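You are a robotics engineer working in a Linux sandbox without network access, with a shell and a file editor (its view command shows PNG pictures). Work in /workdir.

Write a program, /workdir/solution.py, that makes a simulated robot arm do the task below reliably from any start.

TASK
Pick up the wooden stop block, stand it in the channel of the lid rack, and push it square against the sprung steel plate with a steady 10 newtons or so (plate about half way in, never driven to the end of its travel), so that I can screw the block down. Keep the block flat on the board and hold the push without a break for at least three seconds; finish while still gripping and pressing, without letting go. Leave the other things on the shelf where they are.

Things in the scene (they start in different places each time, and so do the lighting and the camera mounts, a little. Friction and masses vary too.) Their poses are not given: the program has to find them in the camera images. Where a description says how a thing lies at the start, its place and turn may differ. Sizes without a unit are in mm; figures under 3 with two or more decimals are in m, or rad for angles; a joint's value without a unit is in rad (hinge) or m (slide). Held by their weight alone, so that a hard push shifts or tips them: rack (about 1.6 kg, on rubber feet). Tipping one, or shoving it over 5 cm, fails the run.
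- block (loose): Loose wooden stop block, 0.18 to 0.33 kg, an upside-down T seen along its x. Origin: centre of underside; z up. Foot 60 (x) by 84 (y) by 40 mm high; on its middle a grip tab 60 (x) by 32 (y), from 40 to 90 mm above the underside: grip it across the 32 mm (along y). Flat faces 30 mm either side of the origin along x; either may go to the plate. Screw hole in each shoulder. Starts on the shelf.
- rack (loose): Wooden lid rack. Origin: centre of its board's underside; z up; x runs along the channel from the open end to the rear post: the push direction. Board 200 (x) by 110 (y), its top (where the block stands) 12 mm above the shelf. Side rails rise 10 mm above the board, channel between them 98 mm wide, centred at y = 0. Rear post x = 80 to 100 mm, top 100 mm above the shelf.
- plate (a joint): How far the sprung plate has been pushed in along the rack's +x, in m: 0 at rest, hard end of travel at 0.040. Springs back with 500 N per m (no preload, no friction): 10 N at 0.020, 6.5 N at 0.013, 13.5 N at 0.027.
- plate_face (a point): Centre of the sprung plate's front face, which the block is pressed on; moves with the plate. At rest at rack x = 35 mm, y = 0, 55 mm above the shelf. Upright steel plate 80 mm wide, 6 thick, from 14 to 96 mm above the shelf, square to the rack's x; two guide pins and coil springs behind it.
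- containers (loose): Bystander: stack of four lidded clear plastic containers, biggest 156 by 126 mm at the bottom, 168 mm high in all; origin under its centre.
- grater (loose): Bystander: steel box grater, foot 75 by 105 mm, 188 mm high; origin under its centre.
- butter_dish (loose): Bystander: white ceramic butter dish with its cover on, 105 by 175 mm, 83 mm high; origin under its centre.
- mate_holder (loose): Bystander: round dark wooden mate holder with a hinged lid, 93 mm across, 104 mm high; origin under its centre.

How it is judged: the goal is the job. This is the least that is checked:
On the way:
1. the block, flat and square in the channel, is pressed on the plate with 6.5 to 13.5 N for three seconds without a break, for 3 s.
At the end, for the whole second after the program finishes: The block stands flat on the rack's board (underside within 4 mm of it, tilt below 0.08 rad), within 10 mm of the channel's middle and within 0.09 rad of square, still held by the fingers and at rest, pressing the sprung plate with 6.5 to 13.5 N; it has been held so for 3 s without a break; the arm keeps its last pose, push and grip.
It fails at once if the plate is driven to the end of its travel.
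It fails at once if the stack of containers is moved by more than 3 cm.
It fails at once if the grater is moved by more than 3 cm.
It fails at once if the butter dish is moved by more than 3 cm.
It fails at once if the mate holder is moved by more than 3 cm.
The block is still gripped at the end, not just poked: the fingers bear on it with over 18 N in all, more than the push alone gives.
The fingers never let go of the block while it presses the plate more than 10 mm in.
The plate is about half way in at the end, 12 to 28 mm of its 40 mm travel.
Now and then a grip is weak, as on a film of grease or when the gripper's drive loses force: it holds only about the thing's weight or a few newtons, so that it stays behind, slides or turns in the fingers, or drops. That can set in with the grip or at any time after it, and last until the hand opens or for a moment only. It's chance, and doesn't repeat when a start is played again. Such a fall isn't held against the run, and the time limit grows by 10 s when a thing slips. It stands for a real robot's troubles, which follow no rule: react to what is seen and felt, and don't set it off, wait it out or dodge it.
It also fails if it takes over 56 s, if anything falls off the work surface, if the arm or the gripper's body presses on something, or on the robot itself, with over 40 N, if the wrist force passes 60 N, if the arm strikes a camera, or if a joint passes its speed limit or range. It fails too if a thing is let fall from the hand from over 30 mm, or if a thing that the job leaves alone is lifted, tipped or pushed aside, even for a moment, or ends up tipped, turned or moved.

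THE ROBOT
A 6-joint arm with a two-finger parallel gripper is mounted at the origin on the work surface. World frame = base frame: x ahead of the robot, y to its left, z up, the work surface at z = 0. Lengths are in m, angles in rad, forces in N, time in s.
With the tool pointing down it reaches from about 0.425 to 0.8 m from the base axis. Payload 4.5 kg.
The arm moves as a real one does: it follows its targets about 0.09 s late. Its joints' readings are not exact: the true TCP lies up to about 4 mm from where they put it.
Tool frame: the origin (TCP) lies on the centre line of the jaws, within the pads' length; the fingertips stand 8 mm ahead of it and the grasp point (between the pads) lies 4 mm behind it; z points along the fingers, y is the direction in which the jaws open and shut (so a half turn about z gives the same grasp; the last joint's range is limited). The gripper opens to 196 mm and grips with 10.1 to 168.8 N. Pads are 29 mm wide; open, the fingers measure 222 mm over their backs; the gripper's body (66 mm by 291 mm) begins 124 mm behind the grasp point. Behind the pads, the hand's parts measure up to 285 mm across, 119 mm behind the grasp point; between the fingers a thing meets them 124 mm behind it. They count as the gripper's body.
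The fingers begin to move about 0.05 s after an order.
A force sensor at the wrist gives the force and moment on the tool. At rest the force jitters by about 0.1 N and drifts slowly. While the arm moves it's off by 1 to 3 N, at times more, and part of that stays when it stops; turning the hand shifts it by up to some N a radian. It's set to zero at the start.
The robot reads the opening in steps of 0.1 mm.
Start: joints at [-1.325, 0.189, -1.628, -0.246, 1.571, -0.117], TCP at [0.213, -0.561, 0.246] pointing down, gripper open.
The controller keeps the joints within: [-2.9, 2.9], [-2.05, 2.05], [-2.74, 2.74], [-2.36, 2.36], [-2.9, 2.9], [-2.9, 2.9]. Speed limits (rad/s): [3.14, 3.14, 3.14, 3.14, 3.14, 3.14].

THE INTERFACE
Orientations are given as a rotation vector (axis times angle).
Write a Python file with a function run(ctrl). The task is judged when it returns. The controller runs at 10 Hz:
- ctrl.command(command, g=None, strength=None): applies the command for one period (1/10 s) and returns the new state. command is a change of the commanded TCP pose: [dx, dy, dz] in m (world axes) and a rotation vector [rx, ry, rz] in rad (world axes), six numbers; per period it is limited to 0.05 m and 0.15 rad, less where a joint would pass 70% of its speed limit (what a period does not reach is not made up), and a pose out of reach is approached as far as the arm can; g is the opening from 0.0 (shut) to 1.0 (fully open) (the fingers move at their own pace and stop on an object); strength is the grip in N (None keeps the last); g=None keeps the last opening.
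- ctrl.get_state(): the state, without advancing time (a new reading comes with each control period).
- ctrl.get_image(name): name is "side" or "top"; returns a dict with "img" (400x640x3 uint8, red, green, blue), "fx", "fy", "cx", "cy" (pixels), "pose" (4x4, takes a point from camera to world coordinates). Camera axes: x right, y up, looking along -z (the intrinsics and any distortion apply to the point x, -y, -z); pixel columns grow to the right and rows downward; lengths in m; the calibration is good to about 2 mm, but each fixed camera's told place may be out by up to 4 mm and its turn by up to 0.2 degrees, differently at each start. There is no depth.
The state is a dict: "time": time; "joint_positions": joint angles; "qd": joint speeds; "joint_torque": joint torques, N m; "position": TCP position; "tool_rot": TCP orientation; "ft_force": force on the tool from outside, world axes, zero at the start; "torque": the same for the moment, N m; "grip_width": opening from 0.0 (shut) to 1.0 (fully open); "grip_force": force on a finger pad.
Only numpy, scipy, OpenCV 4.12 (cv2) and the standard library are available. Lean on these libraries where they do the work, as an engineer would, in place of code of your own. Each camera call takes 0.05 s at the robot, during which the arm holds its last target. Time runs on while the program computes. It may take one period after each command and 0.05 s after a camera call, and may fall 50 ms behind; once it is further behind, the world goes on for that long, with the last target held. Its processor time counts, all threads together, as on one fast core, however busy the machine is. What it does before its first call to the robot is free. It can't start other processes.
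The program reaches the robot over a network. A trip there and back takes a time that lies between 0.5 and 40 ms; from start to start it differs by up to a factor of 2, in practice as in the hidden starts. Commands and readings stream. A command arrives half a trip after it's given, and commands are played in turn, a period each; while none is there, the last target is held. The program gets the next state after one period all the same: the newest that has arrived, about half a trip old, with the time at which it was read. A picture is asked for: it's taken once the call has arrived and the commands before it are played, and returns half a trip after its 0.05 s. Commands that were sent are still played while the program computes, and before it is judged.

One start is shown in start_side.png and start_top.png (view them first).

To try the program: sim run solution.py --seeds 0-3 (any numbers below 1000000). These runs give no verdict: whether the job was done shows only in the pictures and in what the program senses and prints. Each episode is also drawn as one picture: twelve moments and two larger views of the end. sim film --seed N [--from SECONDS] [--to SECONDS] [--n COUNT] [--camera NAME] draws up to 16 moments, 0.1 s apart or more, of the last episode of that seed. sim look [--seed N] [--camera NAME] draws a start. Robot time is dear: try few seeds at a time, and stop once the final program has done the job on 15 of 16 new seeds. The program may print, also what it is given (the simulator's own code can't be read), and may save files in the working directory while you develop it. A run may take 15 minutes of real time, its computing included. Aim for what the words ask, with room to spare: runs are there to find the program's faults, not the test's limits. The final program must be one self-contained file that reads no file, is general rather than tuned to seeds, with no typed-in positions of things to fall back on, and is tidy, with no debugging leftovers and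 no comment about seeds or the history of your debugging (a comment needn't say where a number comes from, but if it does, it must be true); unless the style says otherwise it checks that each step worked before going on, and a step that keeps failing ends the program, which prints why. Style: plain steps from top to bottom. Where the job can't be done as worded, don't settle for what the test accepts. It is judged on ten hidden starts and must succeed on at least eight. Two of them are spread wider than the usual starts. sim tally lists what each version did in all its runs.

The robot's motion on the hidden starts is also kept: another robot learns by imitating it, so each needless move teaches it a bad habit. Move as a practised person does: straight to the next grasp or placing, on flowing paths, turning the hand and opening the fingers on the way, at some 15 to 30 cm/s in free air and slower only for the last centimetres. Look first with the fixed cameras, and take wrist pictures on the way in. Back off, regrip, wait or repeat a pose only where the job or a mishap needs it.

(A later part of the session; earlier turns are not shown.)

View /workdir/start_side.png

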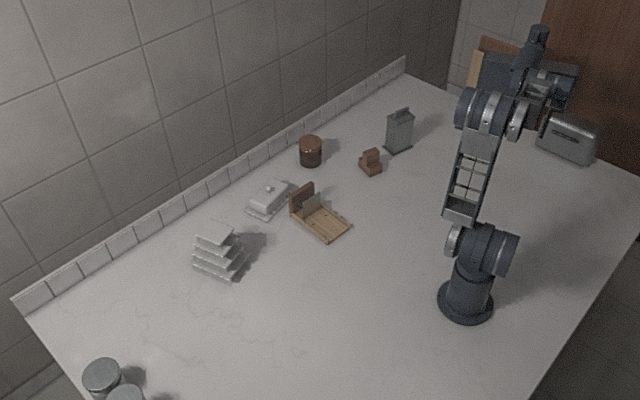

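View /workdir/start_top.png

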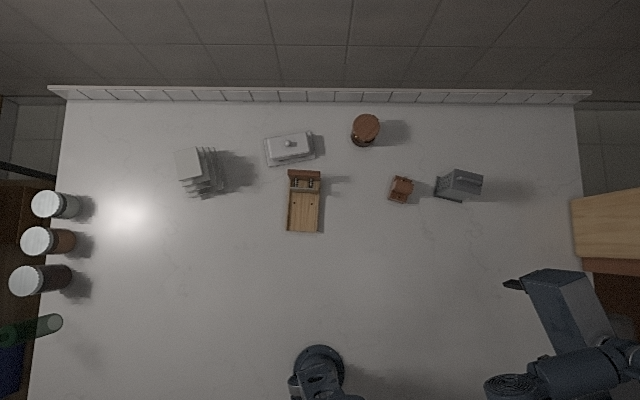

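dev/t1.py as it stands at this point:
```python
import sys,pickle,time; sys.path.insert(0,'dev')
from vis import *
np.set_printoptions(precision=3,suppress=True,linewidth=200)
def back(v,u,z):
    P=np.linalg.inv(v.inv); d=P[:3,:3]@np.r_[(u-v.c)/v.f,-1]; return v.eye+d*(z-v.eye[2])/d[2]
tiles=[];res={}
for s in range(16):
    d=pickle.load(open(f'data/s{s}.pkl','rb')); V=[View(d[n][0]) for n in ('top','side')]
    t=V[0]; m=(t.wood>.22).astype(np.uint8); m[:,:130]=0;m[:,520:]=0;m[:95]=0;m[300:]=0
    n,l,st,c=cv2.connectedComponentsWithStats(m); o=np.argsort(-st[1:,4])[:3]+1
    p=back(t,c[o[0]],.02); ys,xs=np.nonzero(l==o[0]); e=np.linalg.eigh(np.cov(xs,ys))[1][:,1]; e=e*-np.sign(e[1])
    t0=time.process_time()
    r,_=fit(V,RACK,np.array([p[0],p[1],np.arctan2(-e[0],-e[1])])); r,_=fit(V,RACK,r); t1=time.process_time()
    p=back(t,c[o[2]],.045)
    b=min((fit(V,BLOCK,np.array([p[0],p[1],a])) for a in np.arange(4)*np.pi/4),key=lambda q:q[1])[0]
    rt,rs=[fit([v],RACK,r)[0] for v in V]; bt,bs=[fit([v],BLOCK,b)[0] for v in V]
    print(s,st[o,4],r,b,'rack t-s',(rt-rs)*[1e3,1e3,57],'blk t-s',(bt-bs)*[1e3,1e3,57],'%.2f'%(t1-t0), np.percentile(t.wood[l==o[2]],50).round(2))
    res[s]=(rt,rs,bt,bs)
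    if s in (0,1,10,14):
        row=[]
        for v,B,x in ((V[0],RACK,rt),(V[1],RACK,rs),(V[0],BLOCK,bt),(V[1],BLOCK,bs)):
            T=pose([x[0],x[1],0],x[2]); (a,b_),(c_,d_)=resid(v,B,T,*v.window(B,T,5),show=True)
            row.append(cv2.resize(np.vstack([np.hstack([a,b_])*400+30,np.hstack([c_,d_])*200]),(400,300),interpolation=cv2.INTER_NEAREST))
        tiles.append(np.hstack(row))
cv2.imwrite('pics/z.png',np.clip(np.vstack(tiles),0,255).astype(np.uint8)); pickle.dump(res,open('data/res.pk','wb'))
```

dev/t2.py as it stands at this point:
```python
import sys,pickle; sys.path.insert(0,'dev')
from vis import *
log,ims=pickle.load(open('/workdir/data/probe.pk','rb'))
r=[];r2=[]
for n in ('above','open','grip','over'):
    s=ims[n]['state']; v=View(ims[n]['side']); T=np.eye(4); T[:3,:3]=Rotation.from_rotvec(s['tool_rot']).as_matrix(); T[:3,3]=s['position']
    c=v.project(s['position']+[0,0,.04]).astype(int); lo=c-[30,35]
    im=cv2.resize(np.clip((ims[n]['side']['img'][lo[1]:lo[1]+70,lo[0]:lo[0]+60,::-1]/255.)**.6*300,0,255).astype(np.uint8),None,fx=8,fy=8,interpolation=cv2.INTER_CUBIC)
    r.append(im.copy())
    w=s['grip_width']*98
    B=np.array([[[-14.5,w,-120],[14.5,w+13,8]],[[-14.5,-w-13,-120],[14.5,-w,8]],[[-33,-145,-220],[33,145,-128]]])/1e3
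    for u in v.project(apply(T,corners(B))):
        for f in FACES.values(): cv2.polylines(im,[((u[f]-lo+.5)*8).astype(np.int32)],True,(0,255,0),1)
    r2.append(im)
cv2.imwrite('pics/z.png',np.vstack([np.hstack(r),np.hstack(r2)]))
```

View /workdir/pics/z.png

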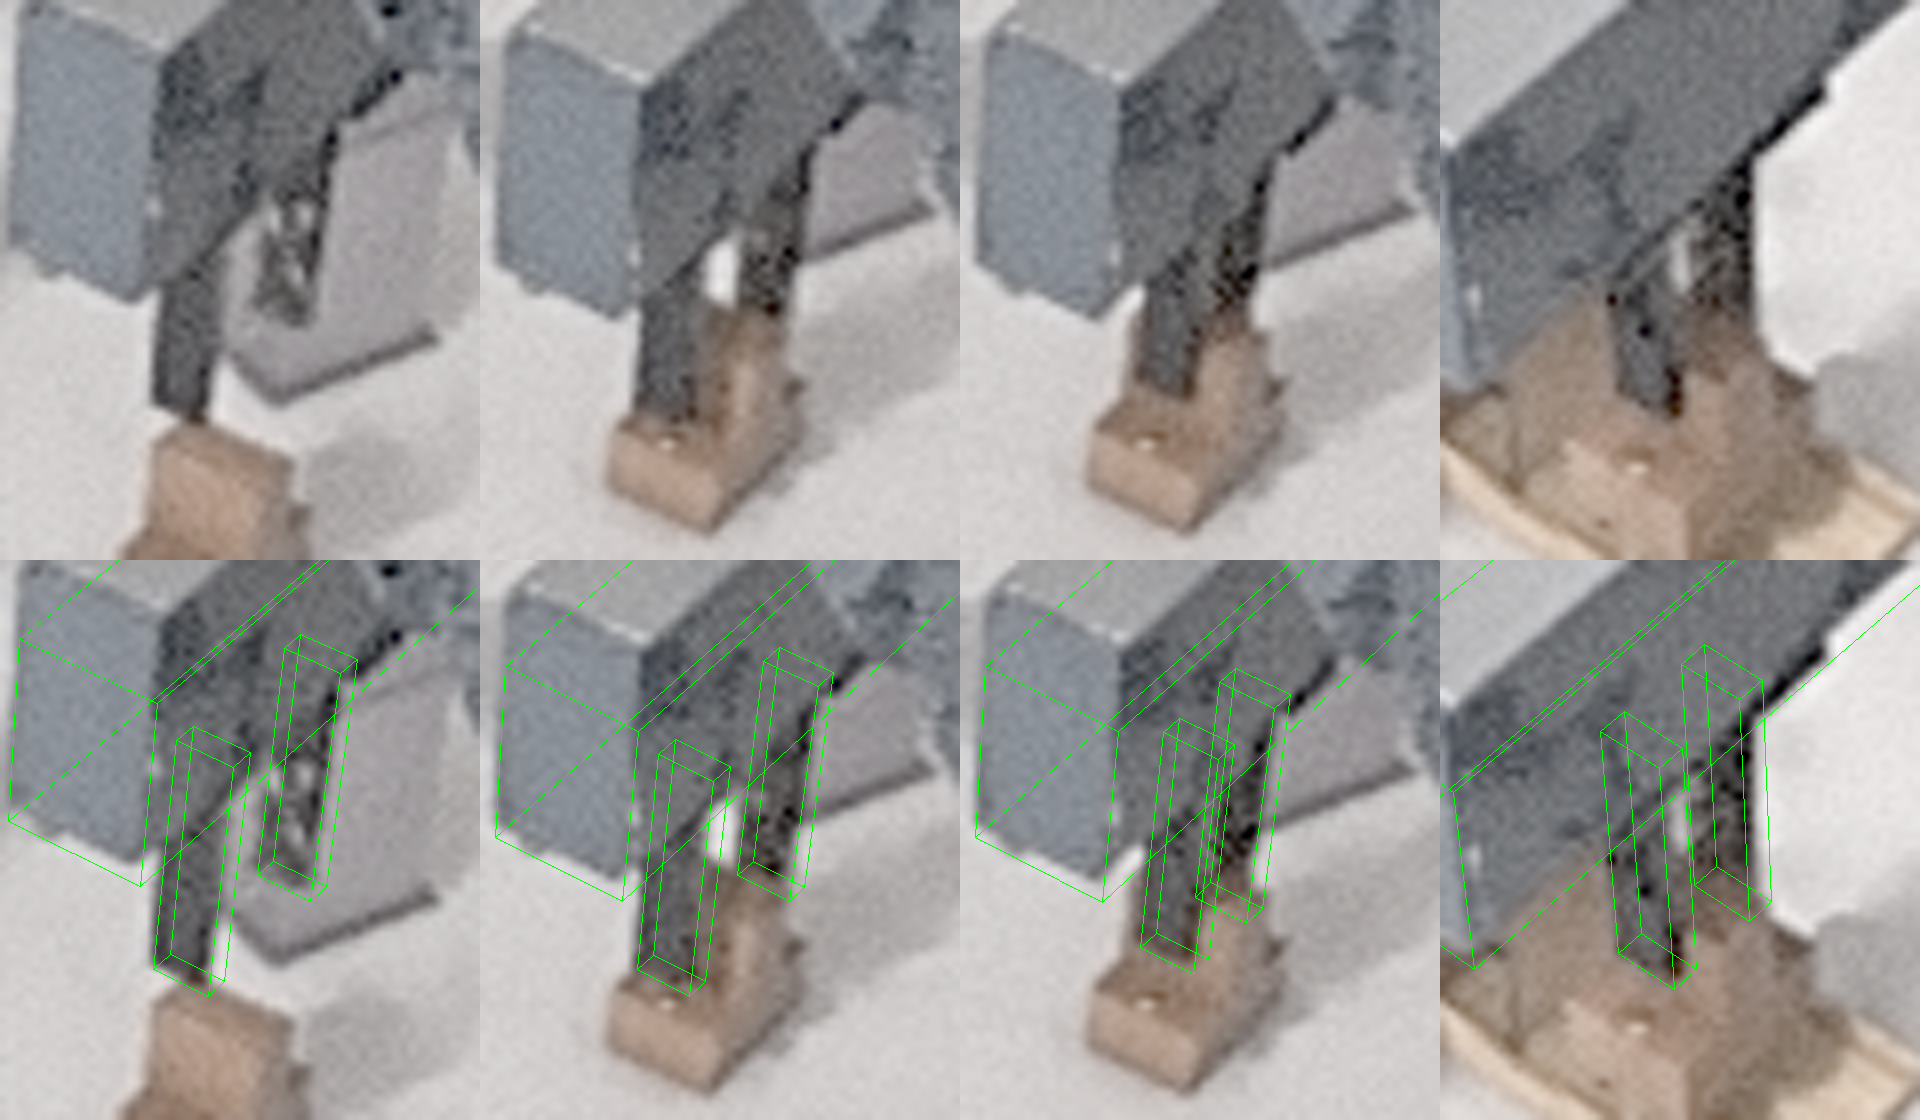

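```bash
cd /workdir; cat > dev/part_vision.py <<'E'
"""Stand the stop block in the lid rack's channel and hold it against the sprung plate."""
import cv2
import numpy as np
from scipy.interpolate import BPoly
from scipy.optimize import least_squares
from scipy.spatial import cKDTree
from scipy.spatial.transform import Rotation

cv2.setNumThreads(1)

MM = 0.001
PERIOD = 0.1
UP = np.array([0.0, 0.0, 1.0])

# Shapes are lists of boxes, each given by two opposite corners.
BLOCK = MM * np.array([[[-30, -42, 0], [30, 42, 40]],          # foot
                       [[-30, -16, 40], [30, 16, 90]]])        # tab
RACK = MM * np.array([[[-100, -55, 0], [100, 55, 12]],         # board
                      [[-100, -55, 12], [80, -49, 22]],        # rails
                      [[-100, 49, 12], [80, 55, 22]],
                      [[80, -55, 12], [100, 55, 100]],         # post
                      [[35, -40, 14], [41, 40, 96]]])          # plate at rest
BOARD_TOP = 12 * MM
RAIL_TOP = 22 * MM
TOUCH_X = 5 * MM            # the block's rack x when it just meets the plate
SPRING = 500.0
TAB_WIDTH = 32 * MM
FULL_OPENING = 196 * MM


class Failure(Exception):
    """A step cannot be done; the message says why."""


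# ---------------------------------------------------------------- geometry
# Poses are 4x4 matrices. The hand's frame is the tool's, turned over so that z points up.

def pose(x=0.0, y=0.0, z=0.0, yaw=0.0, pitch=0.0, roll=0.0):
    frame = np.eye(4)
    frame[:3, :3] = Rotation.from_euler("ZYX", [yaw, pitch, roll]).as_matrix()
    frame[:3, 3] = x, y, z
    return frame


def apply(frame, points):
    return np.asarray(points) @ frame[:3, :3].T + frame[:3, 3]


def relative(base, frame):
    return np.linalg.inv(base) @ frame


def yaw_of(frame):
    return np.arctan2(frame[1, 0], frame[0, 0])


def corners(boxes):
    return boxes[:, np.array(list(np.ndindex(2, 2, 2))), [0, 1, 2]].reshape(-1, 3)


def hand_shape(opening):
    gap = opening / 2 / MM
    return MM * np.array([[[-14, gap, -8], [14, gap + 8, 128]],
                          [[-14, -gap - 8, -8], [14, -gap, 128]],
                          [[-33, -145, 130], [33, 145, 240]]])


def grid(xs, ys, z):
    return np.stack(np.meshgrid(xs, ys, [z], indexing="ij"), axis=-1)[:, :, 0]


# ---------------------------------------------------------------- vision

CELL = 4 * MM
SHELF_X = np.arange(0.25, 0.95, CELL)
SHELF_Y = np.arange(-0.62, 0.62, CELL)
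SUBPIXELS = np.array([[-3, -1], [-1, 3], [1, -3], [3, 1]]) / 8


class View:
    """One picture, balanced so that the bare shelf is white."""

    def __init__(self, shot):
        self.camera = np.asarray(shot["pose"])
        self.focal = np.array([shot["fx"], -shot["fy"]])
        self.centre = np.array([shot["cx"], shot["cy"]])
        self.rgb = shot["img"].astype(np.float32)
        shelf = self.sample(self.rgb, grid(SHELF_X[::8], SHELF_Y[::8], 0.0))
        self.rgb /= np.median(shelf, axis=(0, 1))

    def project(self, points):
        local = apply(np.linalg.inv(self.camera), points)
        return self.centre + self.focal * local[..., :2] / -local[..., 2:]

    def sample(self, image, points):
        return cv2.remap(image, self.project(points).astype(np.float32), None, cv2.INTER_LINEAR)

    def wood_map(self, height):
        """How wood-coloured (0 to 1) each shelf cell looks, at the given height."""
        red, green, blue = cv2.split(self.sample(self.rgb, grid(SHELF_X, SHELF_Y, height)))
        return np.clip(((red - blue) / (green + 0.15) - 0.08) / 0.12, 0, 1)


class Patch:
    """The part of a view around some points, to be compared with ray-cast boxes.

    Each face may have any flat colour, so the comparison doesn't depend on the lighting.
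    """

    def __init__(self, view, points, margin, fixed=()):
        pixels = view.project(points)
        low = np.maximum(pixels.min(0) - margin, 0).astype(int)
        high = np.minimum(pixels.max(0) + margin + 1, view.rgb.shape[1::-1]).astype(int)
        red, green, blue = cv2.split(view.rgb[low[1]:high[1], low[0]:high[0]])
        self.shape = red.shape
        self.colour = np.stack([red - blue, red - 2 * green + blue], axis=-1).reshape(-1, 2)
        self.shade = SHADE * (0.3 * red + 0.6 * green + 0.1 * blue).reshape(-1, 1)
        pixels = np.stack(np.meshgrid(*map(np.arange, low, high)), axis=-1).reshape(-1, 1, 2)
        slopes = ((pixels + SUBPIXELS - view.centre) / view.focal).reshape(-1, 2)
        self.rays = np.float32(view.camera[:3, :3] @ np.c_[slopes, -np.ones(len(slopes))].T)
        self.eye = view.camera[:3, 3]
        empty = np.full(len(slopes), np.inf, np.float32), np.zeros(len(slopes), int), 1
        self.backdrop = self.cast(fixed, *empty)

    def cast(self, things, depth, face, faces):
        """Add (shape, pose) pairs to a rendering: the depth and face number on each ray."""
        depth, face = depth.copy(), face.copy()
        for boxes, frame in things:
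            eye = (self.eye - frame[:3, 3]) @ frame[:3, :3]
            inverse = 1 / (np.float32(frame[:3, :3].T) @ self.rays + np.float32(1e-12))
            for box in np.float32(boxes - eye):
                first, second = box[:, :, None] * inverse
                entries = np.minimum(first, second)
                entry = entries.max(0)
                hit = np.flatnonzero(entry < np.minimum(np.maximum(first, second).min(0), depth))
                depth[hit] = entry[hit]
                face[hit] = faces + entries[:, hit].argmax(0)
                faces += 3
        return depth, face, faces

    def residual(self, things):
        _, face, faces = self.cast(things, *self.backdrop)
        count = len(self.shade)
        cells = np.arange(count).repeat(len(SUBPIXELS)) * faces + face
        cover = np.bincount(cells, minlength=count * faces).astype(np.float32) / len(SUBPIXELS)
        errors = []
        for seen, blur in ((self.colour, CBLUR), (self.shade, 0.6)):
            basis = cv2.GaussianBlur(cover.reshape(*self.shape, faces), (7, 7), blur).reshape(count, faces)
            paint = np.linalg.solve(basis.T @ basis + 0.01 * np.eye(faces), basis.T @ seen)
            errors.append((basis @ np.float32(paint) - seen).ravel())
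        return np.concatenate(errors).astype(float)

    def unexplained(self, things):
        """The share of the patch's contrast that the things fail to explain."""
        return np.abs(self.residual(things)).sum() / np.abs(self.residual([])).sum()

    def fit(self, scene, starts, steps):
        """Find the x for which scene(x) looks most like the patch.

        The fit begins at the best of the starts; steps are changes of x that move an edge about 1 mm.
        """
        start = min(starts, key=lambda x: np.abs(self.residual(scene(x))).sum())

        def errors(u):
            return self.residual(scene(start + u * steps))

        def slopes(u):
            return np.stack([errors(u + d) - errors(u - d) for d in np.eye(len(u))], axis=1) / 2

        best = least_squares(errors, np.zeros(len(steps)), slopes, loss="soft_l1", f_scale=0.02,
                             x_scale=4.0, ftol=2e-3, max_nfev=8)
        return start + best.x * steps

SHADE=.3; CBLUR=1.3

def fit_upright(view, shape, guesses, fixed=()):
    """Refine the best of some (x, y, yaw) guesses of a thing that stands on the shelf."""
    def scene(x):
        return [(shape, pose(x[0], x[1], yaw=x[2]))]

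    patch = Patch(view, np.vstack([apply(scene(x)[0][1], corners(shape)) for x in guesses]), 5, fixed)
    best = patch.fit(scene, guesses, np.array([MM, MM, MM / shape[0, 1, 0]]))
    return best, patch.unexplained(scene(best))


def best_rectangle(evidence, box):
    """The (x, y, yaw) at which a box's footprint is fullest and its surroundings are emptiest."""
    reach = np.ceil(np.hypot(*box[1, :2]) / CELL) + 4
    offsets = grid(*[CELL * np.arange(-reach, reach + 1)] * 2, 0.0)
    matches = []
    for yaw in np.arange(-np.pi / 2, np.pi / 2, np.pi / 18):
        outside = (np.abs(apply(pose(yaw=-yaw), offsets)) - box[1])[..., :2].max(-1)
        inner, ring = outside < 0, (outside > CELL) & (outside < 4 * CELL)
        score = cv2.filter2D(evidence, -1, np.float32(inner / inner.sum() - 0.5 * ring / ring.sum()))
        _, peak, _, (column, row) = cv2.minMaxLoc(score)
        matches.append((peak, SHELF_X[row], SHELF_Y[column], yaw))
    return np.array(max(matches)[1:])


def survey(top, side):
    """Find the rack, the block and the tall wooden things in a picture from each camera."""
    low, high = (np.minimum(top.wood_map(z), side.wood_map(z)) for z in (RAIL_TOP, 100 * MM))
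    cells = grid(SHELF_X, SHELF_Y, 0.0)

    guess = best_rectangle(low, RACK[0])
    rack_top, rack_error = fit_upright(top, RACK, [guess, guess + [0, 0, np.pi]])
    rack_side, rack_error2 = fit_upright(side, RACK, [rack_top, np.r_[guess[:2], rack_top[2]]])
    rack = 0.65 * rack_top + 0.35 * rack_side
    from_rack = apply(np.linalg.inv(pose(*rack[:2], yaw=rack[2])), cells)
    on_rack = (np.abs(from_rack) < RACK[0, 1] + 10 * MM)[..., :2].all(-1)

    # The mate holder is wooden too, but only its lid fills a wide disc above the block's height.
    disc = cv2.getStructuringElement(cv2.MORPH_ELLIPSE, (13, 13))
    holder = cv2.morphologyEx(np.uint8(high > 0.5), cv2.MORPH_OPEN, disc) > 0
    near_holder = cv2.dilate(np.uint8(holder), disc[::2, ::2]) > 0
    guess = best_rectangle(low * ~on_rack * ~near_holder, BLOCK[0])
    turns = [guess + [0, 0, turn] for turn in np.arange(8) * np.pi / 8]
    block_top, block_error = fit_upright(top, BLOCK, turns, [(RACK, pose(*rack_top[:2], yaw=rack_top[2]))])
    shift = np.r_[(rack_side - rack_top)[:2], 0]
    block_side, block_error2 = fit_upright(side, BLOCK, [block_top + shift], [(RACK, pose(*rack_side[:2], yaw=rack_side[2]))])
    block = 0.65 * block_top + 0.35 * block_side
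    return rack_top, rack_side, block_top, block_side, np.array([rack_error, rack_error2, block_error, block_error2]), holder.sum(), low, high
E
cat > dev/t3.py <<'E'
import sys,pickle,time; sys.path.insert(0,'dev')
import part_vision as P; from part_vision import *
np.set_printoptions(precision=2,suppress=True,linewidth=200)
old=pickle.load(open('data/res.pk','rb')); tiles=[]
for sh,cb in ((.3,1.3),(.3,1.0),(.3,1.6),(.15,1.3),(.5,1.3)):
  P.SHADE=sh;P.CBLUR=cb; D=[]
  for s in range(16):
    d=pickle.load(open(f'data/s{s}.pkl','rb')); t0=time.process_time()
    rt,rs,bt,bs,e,h,lo,hi=survey(*[View(d[n][0]) for n in ('top','side')]); k=np.array([1e3,1e3,57])
    w=lambda a:np.r_[a[:2],(a[2]+np.pi/2)%np.pi-np.pi/2]*k
    D.append(np.r_[w(rt-rs),w(bt-bs),w(rt-rs-bt+bs)[:2],e])
    if (sh,cb)==(.3,1.3):
        print(s,w(rt-rs),w(bt-bs),'old',w(rt-old[s][0]),w(bt-old[s][2]),e,h,'%.2f'%(time.process_time()-t0)); tiles.append(np.dstack([hi,lo,lo])[::-1,::-1]*255)
  print(sh,cb,np.mean(D,0),np.std(D,0))
cv2.imwrite('pics/z.png',np.vstack([np.hstack(tiles[i*4:i*4+4]) for i in range(4)]).astype(np.uint8))
E
OPENBLAS_NUM_THREADS=1 python3 dev/t3.py
```

View /workdir/pics/z.png

```text
0 [ 6.76 -7.29 -0.66] [ 6.75 -5.29 -1.34] old [ 1.52  3.71 -0.95] [ 0.11  0.38 -0.1 ] [0.28 0.29 0.24 0.19] 1055 0.30
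1 [ 3.99 -1.15 -0.86] [  7.61 -13.89 -15.76] old [ 1.3  -0.95  0.72] [  7.86 -18.35 -14.87] [0.28 0.34 0.56 0.37] 677 0.37
2 [-5.82 -3.26  0.69] [-2.9  -0.76  2.77] old [-0.75  0.01  0.28] [0.1  0.11 2.03] [0.29 0.28 0.35 0.21] 1312 0.32
3 [-2.02 -5.57 -0.29] [-1.61 -6.99 -0.29] old [ 0.01 -0.08  0.33] [ 1.2  -5.28  0.01] [0.39 0.34 0.31 0.28] 599 0.33
4 [ 0.47 -7.14  0.12] [ 3.7  -2.04  2.75] old [ 0.05 -0.46  0.11] [0.13 0.38 0.45] [0.26 0.33 0.29 0.21] 878 0.32
5 [-3.   -5.48 -0.19] [-5.24 -0.77 -1.16] old [ 0.35 -0.5   0.56] [0.15 0.   0.42] [0.4  0.3  0.3  0.28] 917 0.30
6 [ 2.62 -4.46  0.28] [-3.5  -0.84  0.41] old [ 5.48  0.83 -0.54] [-0.08  0.47 -0.26] [0.38 0.36 0.29 0.17] 1006 0.31
7 [-2.49 -6.82 -0.23] [-2.89 -4.91  0.4 ] old [-0.63 -1.13  0.33] [ 0.41 -0.09  0.09] [0.3  0.22 0.26 0.24] 743 0.31
8 [ 1.5  -0.32 -0.19] [ 0.95  3.31 -1.49] old [0.55 0.1  0.02] [0.24 0.66 0.1 ] [0.34 0.29 0.24 0.23] 494 0.30
9 [ 16.19 -16.07   4.26] [  8.27 -13.42  -1.36] old [-37.66 -11.91   3.46] [ 0.31 -0.23 -0.19] [0.6  0.62 0.27 0.25] 357 0.32
10 [-4.89 -5.43  0.23] [-4.25 -5.73 -1.16] old [ 0.55  1.56 -0.11] [-0.23  0.62 -0.46] [0.3  0.29 0.28 0.24] 1109 0.31
11 [-12.15   0.84  -2.38] [-10.32  -3.15   0.06] old [ 1.56  3.99 -1.26] [-0.01 -0.12  0.45] [0.31 0.33 0.26 0.24] 976 0.33
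12 [-3.41 -1.1  -0.94] [-2.22 -0.48 -1.15] old [-0.71  0.11 -0.26] [ 3.11 -1.67 -0.08] [0.43 0.35 0.29 0.21] 917 0.36
13 [ 9.27 -1.99 -0.11] [12.55 -0.56  1.82] old [ 0.25 -0.28  0.55] [ 0.32 -0.71  0.02] [0.35 0.47 0.31 0.24] 790 0.32
14 [-2.53 -0.25 -0.89] [-4.76  1.76  3.05] old [-0.57  0.71 -0.34] [ 0.85 -1.1   3.62] [0.45 0.43 0.35 0.32] 639 0.33
15 [ 1.86 -1.89 -0.26] [ 3.89 -1.03  1.09] old [ 0.98  1.75 -0.42] [ 0.45  0.31 -0.26] [0.32 0.25 0.3  0.23] 876 0.31
0.3 1.3 [ 0.4  -4.21 -0.09  0.38 -3.42 -0.71  0.02 -0.79  0.35  0.34  0.31  0.24] [6.44 4.01 1.31 5.96 4.68 4.18 3.19 4.13 0.08 0.09 0.07 0.05]
0.3 1.0 [ 0.33 -4.25 -0.17  0.94 -3.72  0.08 -0.61 -0.53  0.37  0.35  0.33  0.26] [6.82 3.8  0.9  6.53 4.77 1.76 4.24 4.15 0.08 0.09 0.09 0.05]
0.3 1.6 [ 0.34 -4.62 -0.01  0.3  -3.44 -0.64  0.04 -1.18  0.34  0.34  0.3   0.24] [6.32 3.95 1.2  5.97 4.59 4.06 2.92 4.08 0.09 0.09 0.07 0.05]
0.15 1.3 [ 0.73 -3.62 -0.1   0.22 -2.87 -0.46  0.51 -0.76  0.3   0.29  0.25  0.21] [7.54 4.01 1.28 6.04 4.58 3.07 4.28 3.63 0.07 0.09 0.06 0.03]
0.5 1.3 [ 0.23 -4.39 -0.14  1.18 -4.06  0.33 -0.95 -0.34  0.4   0.39  0.36  0.27] [5.9  3.05 0.84 6.9  4.51 1.85 3.88 4.1  0.09 0.1  0.09 0.06]
```

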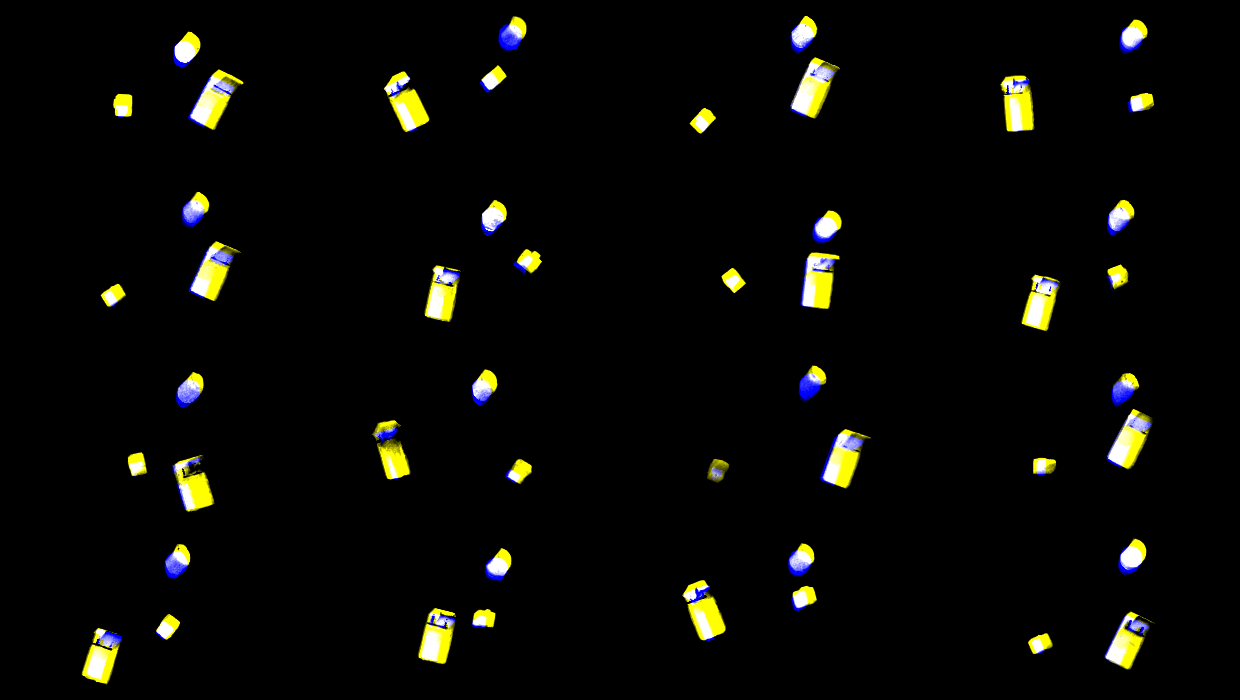

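```bash
cd /workdir; python3 - <<'E'
s=open('dev/part_vision.py').read()
a=s.index('    def residual(self'); 
s=s[:a]+'''    def residual(self, things, rough=False):
        """Picture minus model, with large errors softened. A rough look uses colour alone."""
        _, face, faces = self.cast(things, *self.backdrop)
        count = len(self.shade)
        cells = np.arange(count).repeat(len(SUBPIXELS)) * faces + face
        cover = np.bincount(cells, minlength=count * faces).astype(np.float32) / len(SUBPIXELS)
        errors = []
        for seen, blur in [(self.colour, CBLUR), (self.shade, 0.6)][:1 if rough else 2]:
            basis = cv2.GaussianBlur(cover.reshape(*self.shape, faces), (7, 7), blur).reshape(count, faces)
            mean = seen.mean(0)
            paint = np.linalg.solve(basis.T @ basis + RIDGE * np.eye(faces), basis.T @ (seen - mean))
            errors.append((seen - mean - basis @ np.float32(paint)).ravel())
        errors = np.concatenate(errors).astype(float)
        return errors if rough else errors / np.sqrt(np.hypot(1, errors / SOFT))

    def misfit(self, things):
        """The share of the patch's colour contrast that the things fail to explain."""
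        return np.square(self.residual(things, rough=True)).mean() / self.colour.var(0).mean()

    def fit(self, scene, starts, steps):
        """Find the x for which scene(x) looks most like the patch.

        The fit begins at the best of the starts; steps are changes of x that move an edge about 1 mm.
        """
        def errors(u, rough):
            return self.residual(scene(best + u * steps), rough)

        def slopes(u, rough):
            nudges = np.eye(len(u)) * (2 if rough else 1)
            return np.stack([errors(u + d, rough) - errors(u - d, rough) for d in nudges], 1) / (2 * nudges[0, 0])

        best = min(starts, key=lambda x: self.misfit(scene(x)))
        for rough in (True, False):
            best = best + steps * least_squares(errors, np.zeros(len(steps)), slopes, args=(rough,),
                                                x_scale=8.0, ftol=3e-3, max_nfev=8).x
        return best

SHADE=.3; CBLUR=1.3; SOFT=.03; RIDGE=.01

'''+s[s.index('def fit_upright'):]
s=s.replace('patch.unexplained','patch.misfit').replace('- 0.5 * ring','- ring')
a=s.index('def survey')
s=s[:a]+'''def survey(top, side):
    """Find the rack and the block in a picture from each camera."""
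    cells = grid(SHELF_X, SHELF_Y, 0.0)
    guess = best_rectangle(top.wood_map(RAIL_TOP), RACK[0])
    shifts = [k * np.array([np.cos(guess[2]), np.sin(guess[2]), 0]) for k in (-15 * MM, 0, 15 * MM)]
    rack_top, rack_error = fit_upright(top, RACK, [guess + shift + [0, 0, turn] for shift in shifts for turn in (0, np.pi)])
    rack_side, rack_error2 = fit_upright(side, RACK, [rack_top])
    rack = pose(*rack_top[:2], yaw=rack_top[2])

    outline = np.zeros(top.rgb.shape[:2], np.uint8)
    cv2.fillConvexPoly(outline, cv2.convexHull(np.int32(top.project(apply(rack, corners(RACK))).round())), 1)
    others = top.wood_map(40 * MM) * (1 - top.sample(cv2.dilate(outline, np.ones((5, 5))), grid(SHELF_X, SHELF_Y, 40 * MM)))
    guess = best_rectangle(others, BLOCK[0])
    turns = [guess + [0, 0, turn] for turn in np.arange(8) * np.pi / 8]
    block_top, block_error = fit_upright(top, BLOCK, turns, [(RACK, rack)])
    shift = np.r_[(rack_side - rack_top)[:2], 0]
    block_side, block_error2 = fit_upright(side, BLOCK, [block_top + shift], [(RACK, pose(*rack_side[:2], yaw=rack_side[2]))])
    return rack_top, rack_side, block_top, block_side, np.array([rack_error, rack_error2, block_error, block_error2]), 0, others, others
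'''
open('dev/part_vision.py','w').write(s)
s=open('dev/t3.py').read()
s=s.replace("for sh,cb in ((.3,1.3),(.3,1.0),(.3,1.6),(.15,1.3),(.5,1.3)):","for sh,cb,so,ri in ((.3,1.3,.03,.01),(.3,1.6,.03,.01),(.15,1.4,.03,.01),(.5,1.4,.03,.01),(.3,1.4,.01,.01),(.3,1.4,.1,.01),(.3,1.4,.03,.3),(.8,1.4,.03,.01)):").replace("P.CBLUR=cb;","P.CBLUR=cb;P.SOFT=so;P.RIDGE=ri;").replace("print(sh,cb,","print(sh,cb,so,ri,")
open('dev/t3.py','w').write(s)
E
OPENBLAS_NUM_THREADS=1 python3 dev/t3.py
```

```text
0 [ 5.81 -9.45 -0.18] [ 6.82 -5.46 -1.41] old [ 1.42  2.03 -0.19] [0.25 0.48 0.01] [0.05 0.02 0.01 0.02] 0 0.38
1 [ 3.39  0.09 -0.91] [ 0.37  4.4  -0.38] old [ 1.91 -1.06  0.68] [0.57 0.26 0.31] [0.06 0.07 0.01 0.03] 0 0.46
2 [-6.5  -2.83  0.88] [-3.17 -1.04  1.55] old [-0.68  1.49  0.08] [0.09 0.27 1.98] [0.05 0.02 0.03 0.02] 0 0.43
3 [-1.99 -5.04 -0.63] [-2.47 -1.49  0.13] old [-0.1 -0.  -0. ] [0.37 0.34 0.26] [0.06 0.03 0.02 0.02] 0 0.42
4 [ 0.31 -7.45 -0.32] [ 3.65 -1.98  2.81] old [ 0.16 -0.19 -0.08] [0.09 0.53 0.64] [0.05 0.03 0.03 0.02] 0 0.44
5 [-2.72 -4.21 -0.35] [-5.29 -0.65 -1.1 ] old [0.48 0.24 0.19] [0.22 0.14 0.18] [0.1  0.04 0.03 0.04] 0 0.38
6 [ 1.56 -6.7   0.61] [-3.72 -0.53  0.51] old [ 4.41 -0.29 -0.21] [-0.28  0.74 -0.13] [0.08 0.11 0.02 0.02] 0 0.40
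7 [-2.79 -6.79 -0.78] [-3.08 -4.48  0.22] old [-0.48  0.45 -0.41] [ 0.34  0.24 -0.2 ] [0.06 0.02 0.02 0.03] 0 0.44
8 [1.48 1.29 0.11] [ 0.8   3.73 -1.33] old [-0.15  2.52  0.03] [0.28 0.68 0.29] [0.07 0.06 0.02 0.03] 0 0.35
9 [ 14.89 -14.47  -0.06] [  8.32 -13.22  -1.3 ] old [ 1.4  -0.13 -0.22] [ 0.37 -0.11 -0.12] [0.1  0.11 0.01 0.03] 0 0.44
10 [-5.96 -8.49  0.36] [-4.07 -5.92 -0.74] old [ 0.37  0.85 -0.11] [ 0.01  0.68 -0.28] [0.05 0.03 0.03 0.03] 0 0.40
11 [-12.32  -2.84  -0.93] [-10.47  -1.58   0.31] old [ 2.6   3.59 -0.8 ] [0.   1.42 0.57] [0.09 0.03 0.02 0.03] 0 0.38
12 [-3.17 -1.05 -1.09] [-4.94  1.21 -1.41] old [-0.35  0.62 -0.23] [ 0.36  0.06 -0.12] [0.09 0.04 0.01 0.03] 0 0.37
13 [ 9.61 -1.97 -0.45] [12.34 -0.05  1.69] old [ 0.44  0.82 -0.02] [ 0.25 -0.15 -0.12] [0.09 0.25 0.03 0.03] 0 0.43
14 [-1.05 -0.29 -0.37] [-5.67  3.14 -0.59] old [0.11 1.   0.26] [0.48 0.29 0.61] [0.09 0.08 0.02 0.02] 0 0.43
15 [ 1.43 -4.94  0.3 ] [ 3.74 -0.77  0.97] old [0.21 0.07 0.11] [0.48 0.68 0.01] [0.08 0.03 0.02 0.02] 0 0.45
0.3 1.3 0.03 0.01 [ 0.12 -4.7  -0.24 -0.43 -1.54 -0.    0.55 -3.15  0.07  0.06  0.02  0.03] [6.25 3.99 0.56 5.83 4.16 1.23 3.06 1.39 0.02 0.06 0.01 0.01]
0.3 1.6 0.03 0.01 [ 0.03 -5.35 -0.13 -0.35 -1.58  0.11  0.38 -3.77  0.07  0.06  0.02  0.02] [6.51 4.41 0.53 5.87 4.19 1.22 3.01 1.74 0.02 0.06 0.01 0.01]
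0.15 1.4 0.03 0.01 [ 0.21 -4.49 -0.26 -0.63 -1.16  0.08  0.84 -3.33  0.07  0.06  0.02  0.02] [6.41 3.95 0.53 5.86 4.29 1.29 2.72 1.27 0.02 0.06 0.01 0.01]
0.5 1.4 0.03 0.01 [-0.09 -5.53 -0.13 -0.28 -1.84  0.12  0.19 -3.69  0.07  0.06  0.02  0.02] [6.48 3.89 0.6  5.83 4.12 1.28 3.28 1.57 0.02 0.06 0.01 0.01]
0.3 1.4 0.01 0.01 [ 0.2  -4.95 -0.12 -0.43 -1.48  0.17  0.64 -3.48  0.07  0.06  0.02  0.02] [6.37 4.05 0.52 5.77 4.17 1.4  2.78 1.41 0.02 0.06 0.01 0.01]
0.3 1.4 0.1 0.01 [-0.03 -5.13 -0.25 -0.35 -1.71  0.1   0.32 -3.43  0.07  0.06  0.02  0.02] [6.24 4.12 0.6  5.82 4.15 1.36 3.03 1.48 0.02 0.06 0.01 0.01]
0.3 1.4 0.03 0.3 [-0.16 -5.02 -0.16 -0.38 -1.55  0.24  0.22 -3.46  0.07  0.06  0.02  0.02] [6.27 4.22 0.57 5.85 4.16 1.3  2.92 1.46 0.02 0.06 0.01 0.01]
0.8 1.4 0.03 0.01 [-0.11 -5.75 -0.1  -0.25 -2.03  0.03  0.14 -3.72  0.07  0.06  0.02  0.02] [6.45 3.97 0.58 5.83 4.16 1.39 3.53 1.82 0.02 0.06 0.01 0.01]
```

```bash
cd /workdir; cat > dev/t4.py <<'E'
import sys,pickle,time; sys.path.insert(0,'dev')
import part_vision as P; from part_vision import *
np.set_printoptions(precision=2,suppress=True,linewidth=200)
def shape(p):
    ro,pw,bz,rx0,rx1,bw,bx=p
    return MM*np.array([[[bx,-bw,bz],[100,bw,12]],[[rx0,-ro,12],[rx1,-49,22]],[[rx0,49,12],[rx1,ro,22]],[[80,-pw,12],[100,pw,100]],[[35,-40,14],[41,40,96]]])
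p0=np.array([55,55,0,-100,80,55,-100.]); out=[[],[]]; acc=[0,0]
for s in range(16):
    d=pickle.load(open(f'data/s{s}.pkl','rb')); V=[View(d[n][0]) for n in ('top','side')]; r=survey(*V)
    for i in (0,1):
        T=pose(*r[i][:2],yaw=r[i][2]); pa=Patch(V[i],apply(T,corners(RACK)),6)
        x=pa.fit(lambda x:[(shape(np.r_[x[3:5],0,x[5],80,x[6],x[5]]),pose(*x[:2],yaw=x[2]))],[np.r_[r[i],55,55,-100,55]],np.r_[MM,MM,.01,1,1,1,1])
        out[i].append(np.r_[(x[:3]-r[i])*[1e3,1e3,57],x[3:]])
        g=apply(T,grid(np.arange(130,-130,-.4)*MM,np.arange(90,-90,-.4)*MM,.022))
        im=cv2.remap(V[i].rgb,V[i].project(g).astype(np.float32),None,cv2.INTER_CUBIC); acc[i]=acc[i]+im/16
for o in out: print(np.median(o,0),np.std(o,0))
for a in acc:
    for y in (-55,-49,49,55): a[::6,int((90-y)/.4)]=(0,1,0)
    for x in (-100,100): a[int((130-x)/.4),::6]=(0,1,0)
cv2.imwrite('pics/z.png',np.clip(np.hstack(acc)[...,::-1]*230,0,255).astype(np.uint8))
E
OPENBLAS_NUM_THREADS=1 python3 dev/t4.py
```

View /workdir/pics/z.png

```text
[   0.19   -0.34    0.05   63.48   53.73 -101.     57.06] [0.9  1.11 0.34 2.03 1.4  1.52 2.92]
[ -0.11   0.68  -0.55  64.52  53.06 -99.51  57.7 ] [0.72 1.4  0.43 2.   2.51 1.63 2.96]
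```

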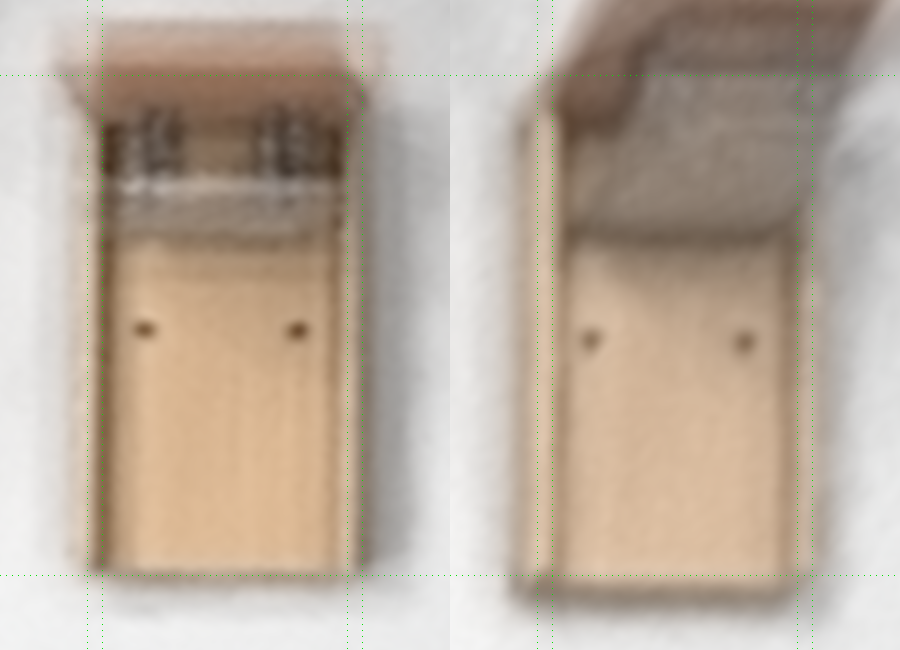

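```bash
cd /workdir; cat > dev/t5.py <<'E'
import sys,pickle,time; sys.path.insert(0,'dev')
import part_vision as P; from part_vision import *
np.set_printoptions(precision=2,suppress=True,linewidth=200)
def shape(ro,pw,rz,bw=55):
    return MM*np.array([[[-100,-bw,0],[100,bw,12]],[[-100,-ro,rz],[100,-49,22]],[[-100,49,rz],[100,ro,22]],[[80,-pw,12],[100,pw,100]],[[35,-40,14],[41,40,96]]])
D=[]
for s in range(16):
    d=pickle.load(open(f'data/s{s}.pkl','rb')); V=[View(d[n][0]) for n in ('top','side')]; D.append((V,survey(*V)))
def holes(v,x):
    T=pose(*x[:2],yaw=x[2]); xs=np.arange(-25,25,.25); ys=np.arange(-45,45,.25)
    g=cv2.remap(v.rgb.mean(2),v.project(apply(T,grid(xs*MM,ys*MM,.012))).astype(np.float32),None,cv2.INTER_CUBIC)
    g=cv2.GaussianBlur(g,(0,0),16)-cv2.GaussianBlur(g,(0,0),6); k=240
    sc=np.minimum(g[:,k:],g[:,:-k])[50:150,20:100]; i,j=np.unravel_index(sc.argmax(),sc.shape)
    return xs[i+50],ys[j+20]+30
for cfg in ((55,55,12,.3),(57,55,12,.3),(59,55,12,.3),(61,55,12,.3),(57,55,0,.3),(59,55,0,.3),(61,55,0,.3),(61,55,0,.6),(59,55,0,.6),(63,55,0,.3)):
    S=shape(*cfg[:3]); P.SHADE=cfg[3]; o=[]
    for V,r in D:
        row=[];X=[]
        for i in (0,1):
            x,e=fit_upright(V[i],S,[r[i]]); X.append(x); row+=[*holes(V[i],x),e*100]
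        o.append(np.r_[row,(X[0]-X[1]-r[2]+r[3])[:2]*1e3,(X[0]-X[1])[2]*57])
    o=np.array(o); m=np.median(o,0); print(cfg,m,1.25*np.mean(np.abs(o-m),0))
E
OPENBLAS_NUM_THREADS=1 python3 dev/t5.py
```

```text
(55, 55, 12, 0.3) [-1.25  1.75  7.98  0.5  -2.88  3.7   0.3  -3.08 -0.35] [0.76 1.72 2.39 1.25 1.84 4.14 2.92 1.44 0.59]
(57, 55, 12, 0.3) [-1.25  1.75  7.88  0.62 -3.12  3.65  0.28 -3.22 -0.27] [0.61 1.56 2.33 1.31 1.72 4.25 2.9  1.51 0.58]
(59, 55, 12, 0.3) [-1.25  2.    7.66  0.88 -3.25  3.65  0.3  -3.89 -0.2 ] [0.61 1.5  2.29 1.25 1.91 4.29 2.98 1.42 0.5 ]
(61, 55, 12, 0.3) [-1.    1.88  7.62  0.75 -3.75  3.64  0.27 -4.15 -0.1 ] [0.59 1.31 2.24 1.21 2.07 4.36 3.31 1.56 0.5 ]
(57, 55, 0, 0.3) [-1.12  2.12  7.78  0.5  -2.62  3.62  0.19 -3.47 -0.29] [0.57 1.88 2.36 1.25 1.66 4.27 2.75 1.41 0.58]
(59, 55, 0, 0.3) [-1.    2.    7.66  0.5  -3.    3.6   0.41 -3.47 -0.16] [0.57 1.6  2.32 1.19 1.78 4.26 2.86 1.44 0.69]
(61, 55, 0, 0.3) [-1.25  1.75  7.5   0.75 -3.62  3.54  0.23 -3.54 -0.06] [0.61 1.29 2.24 1.17 2.07 4.34 3.31 1.74 0.51]
(61, 55, 0, 0.6) [-1.    2.75  7.55  0.75 -3.38  3.55  0.44 -4.23  0.03] [0.74 1.54 2.2  1.27 2.36 4.34 3.62 1.98 0.62]
(59, 55, 0, 0.6) [-1.12  3.12  7.69  0.75 -2.75  3.63  0.52 -4.32 -0.13] [0.78 2.23 2.18 1.23 2.21 4.28 3.64 1.75 0.75]
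(63, 55, 0, 0.3) [-1.    1.75  7.62  0.75 -3.62  3.57  0.19 -3.79 -0.06] [0.55 1.58 2.18 1.09 2.34 4.34 3.26 1.73 0.62]
```

```bash
cd /workdir; cat > dev/t6.py <<'E'
exec(open('dev/t5.py').read().split('for cfg')[0])
tiles=[]
for i in (0,1):
  row=[]
  for s in (0,2,3,7,11,14,8,12):
    V,r=D[s]; v=V[i]; hx,hy=holes(v,r[i]); T=pose(*r[i][:2],yaw=r[i][2])@pose(0,hy*MM)
    ys=np.arange(95,-95,-.4); g=apply(T,grid(np.arange(-85,-20,1.)*MM,ys*MM,.022))
    p=cv2.remap(v.rgb,v.project(g).astype(np.float32),None,cv2.INTER_CUBIC).mean(0)
    e=apply(np.linalg.inv(T),v.camera[:3,3]); im=np.full((230,len(ys),3),255,np.uint8); im[:30]=np.clip(p[:,::-1]*220,0,255)
    for y,z,c in ((49,22,(0,160,0)),(49,12,(255,0,0)),(55,22,(0,0,0)),(55,0,(200,200,0))):
        for sg in (-1,1):
            yy=e[1]+(sg*y*MM-e[1])*(e[2]-.022)/(e[2]-z*MM); k=int((95-yy/MM)/.4); im[30:,k]=c
    for q,c in ((p.mean(1)*150,(0,0,0)),((p[:,0]-p[:,2])*400+10,(0,0,255))):
        cv2.polylines(im,[np.int32(np.c_[np.arange(len(ys)),225-q])],False,c,1,cv2.LINE_AA)
    row.append(im)
  tiles+= [np.hstack(row[:4]),np.hstack(row[4:])]
cv2.imwrite('pics/z.png',np.vstack(tiles))
E
OPENBLAS_NUM_THREADS=1 python3 dev/t6.py
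```

View /workdir/pics/z.png

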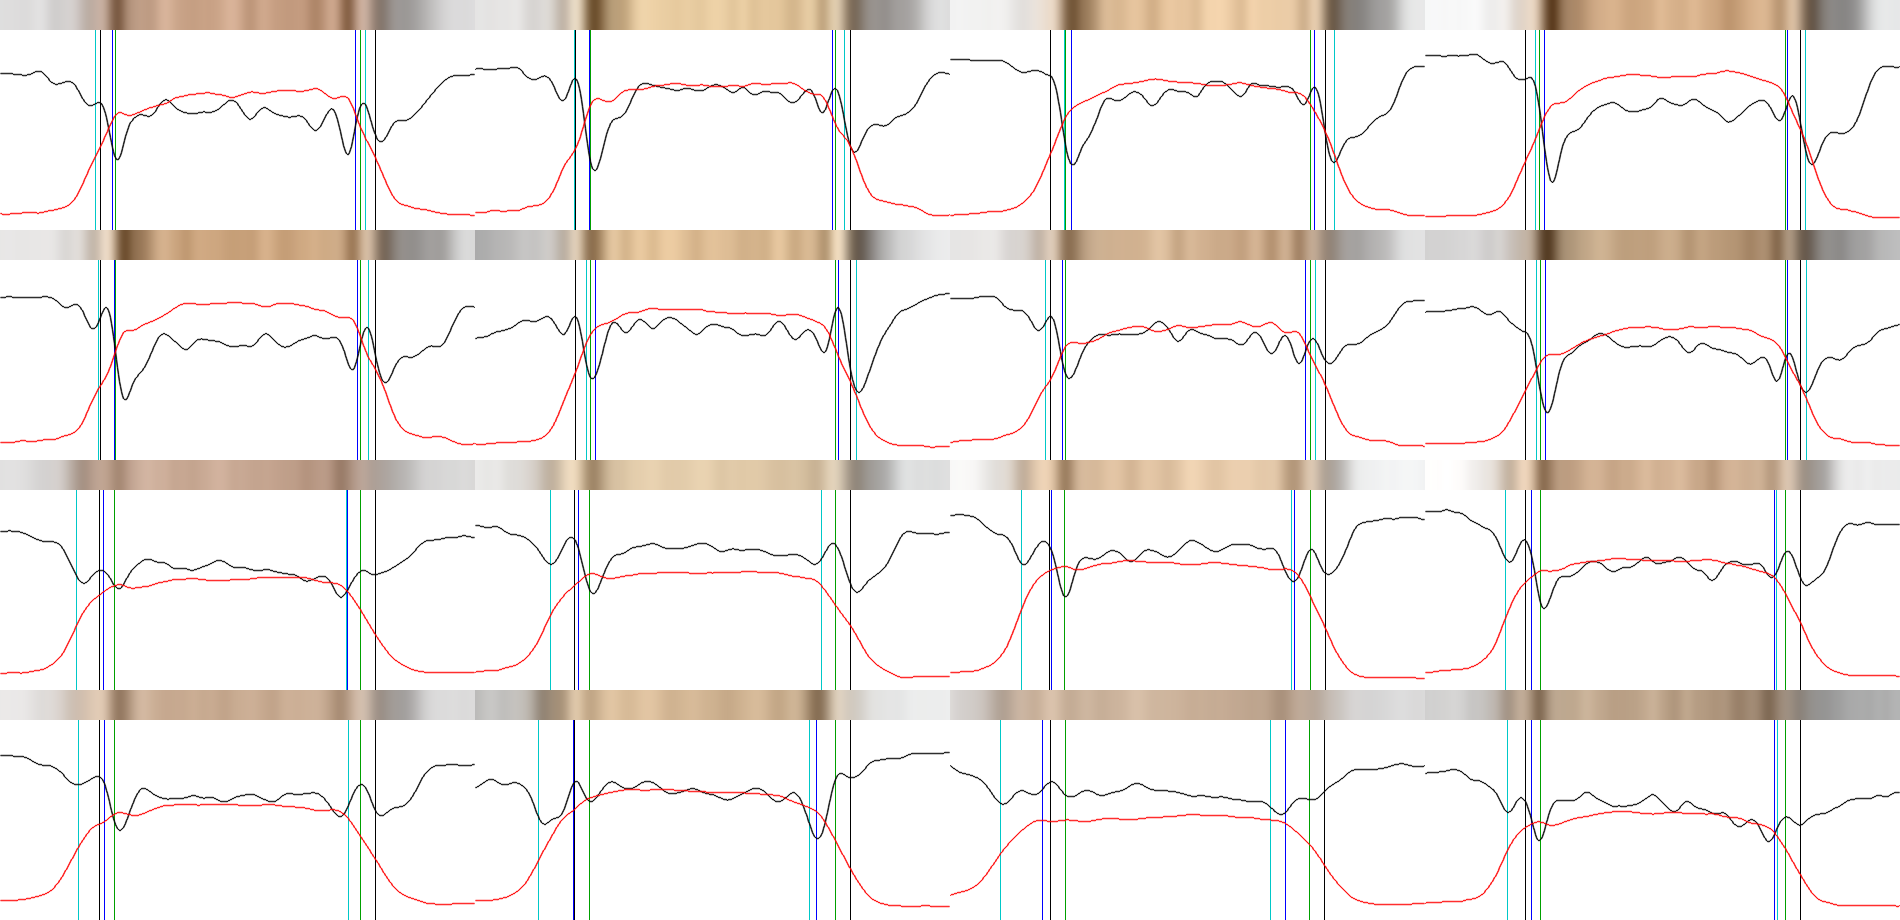

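```bash
cd /workdir; python3 - <<'E'
s=open('dev/part_vision.py').read()
s=s.replace('''        for seen, blur in [(self.colour, CBLUR), (self.shade, 0.6)][:1 if rough else 2]:
''','''        owner = np.array(owners)
        same = (owner[:, None] == owner) / np.bincount(owner)[owner]
        for seen, blur, tie in [(self.colour, CBLUR, TIE), (self.shade, 0.6, TIE2)][:1 if rough else 2]:
''').replace("+ RIDGE * np.eye(faces)","+ RIDGE * np.eye(faces) + tie * (np.eye(faces) - same)")
s=s.replace("_, face, faces = self.cast(things, *self.backdrop)","_, face, owners = self.cast(things, *self.backdrop)\n        faces = len(owners)")
s=s.replace("np.zeros(len(slopes), int), 1","np.zeros(len(slopes), int), [0]").replace("depth, face, faces):","depth, face, owners):").replace("depth, face = depth.copy(), face.copy()","depth, face, owners = depth.copy(), face.copy(), owners.copy()")
s=s.replace("            for box in np.float32","            owner = owners[-1] + 1\n            for box in np.float32").replace("faces + entries","len(owners) + entries").replace("faces += 3","owners += [owner] * 3").replace("return depth, face, faces","return depth, face, owners")
s=s.replace("SHADE=.3;","TIE=0;TIE2=0;SHADE=.3;")
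open('dev/part_vision.py','w').write(s)
s=open('dev/t5.py').read().split('for cfg')[0]
open('dev/t7.py','w').write(s+'''
for cfg in ((0,0,.3,1.3),(10,0,.3,1.3),(50,0,.3,1.3),(200,0,.3,1.3),(50,0,.1,1.3),(50,0,0.001,1.3),(200,0,.001,1.3),(50,10,.3,1.3),(50,0,.1,1.7),(10,0,.1,1.7),(50,10,.15,1.7),(20,2,.15,1.5)):
    P.TIE,P.TIE2,P.SHADE,P.CBLUR=cfg; o=[]
    for V,r in D:
        row=[];X=[];B=[]
        for i in (0,1):
            x,e=fit_upright(V[i],RACK,[r[i]]); X.append(x); row+=[*holes(V[i],x)]
            B.append(fit_upright(V[i],BLOCK,[r[2+i]],[(RACK,pose(*x[:2],yaw=x[2]))])[0])
        o.append(np.r_[row,(X[0]-X[1]-B[0]+B[1])[:2]*1e3,(X[0]-X[1])[2]*57,(B[0]-B[1])[2]*57])
    o=np.array(o); m=np.median(o,0); print(cfg,m,1.25*np.mean(np.abs(o-m),0))
''')
E
OPENBLAS_NUM_THREADS=1 python3 dev/t7.py
```

```text
(0, 0, 0.3, 1.3) [-1.25  1.88  0.38 -2.62  0.28 -3.55 -0.35 -0.14] [0.62 1.74 1.25 1.68 2.84 1.56 0.55 1.41]
(10, 0, 0.3, 1.3) [-1.25  1.38  0.38 -2.62 -0.16 -2.74 -0.34 -0.52] [0.53 1.29 1.15 1.31 2.55 1.22 0.57 1.59]
(50, 0, 0.3, 1.3) [-1.25  1.75 -0.12 -2.12 -0.41 -2.04 -0.38 -0.4 ] [0.51 1.39 0.96 1.15 2.73 1.39 0.66 1.12]
(200, 0, 0.3, 1.3) [-1.25  1.12 -0.38 -2.12 -0.15 -1.84 -0.42 -1.08] [0.43 1.19 0.96 1.25 2.35 1.32 0.59 1.01]
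(50, 0, 0.1, 1.3) [-1.25  0.5  -0.62 -2.12  0.27 -1.41 -0.57 -0.68] [0.39 0.92 1.   1.23 2.17 1.17 0.44 1.14]
(50, 0, 0.001, 1.3) [-1.25  0.25 -0.75 -2.    0.32 -1.4  -0.61 -0.89] [0.47 1.02 1.07 1.17 1.98 1.2  0.44 1.39]
(200, 0, 0.001, 1.3) [-1.5   0.25 -1.25 -2.12  0.51 -1.75 -0.5  -1.  ] [0.51 1.07 1.13 1.21 1.92 1.35 0.5  2.02]
(50, 10, 0.3, 1.3) [-1.    1.75 -0.12 -2.12 -0.34 -2.21 -0.29 -0.48] [0.55 1.23 0.92 1.19 2.58 1.31 0.6  1.38]
(50, 0, 0.1, 1.7) [-1.25  0.5  -0.25 -2.12  0.44 -1.23 -0.57 -0.83] [0.51 0.84 0.96 1.15 2.24 1.13 0.51 1.26]
(10, 0, 0.1, 1.7) [-1.25  0.38  0.62 -2.38  0.5  -2.03 -0.51 -0.18] [0.59 0.78 1.33 1.05 1.93 1.41 0.39 1.33]
(50, 10, 0.15, 1.7) [-1.    0.75 -0.25 -2.12  0.19 -1.58 -0.41 -0.9 ] [0.49 1.02 0.92 1.15 2.19 1.11 0.52 1.17]
(20, 2, 0.15, 1.5) [-1.25  0.75  0.12 -2.25 -0.01 -1.95 -0.57 -0.17] [0.47 0.88 1.15 1.05 2.17 1.23 0.44 1.12]
```

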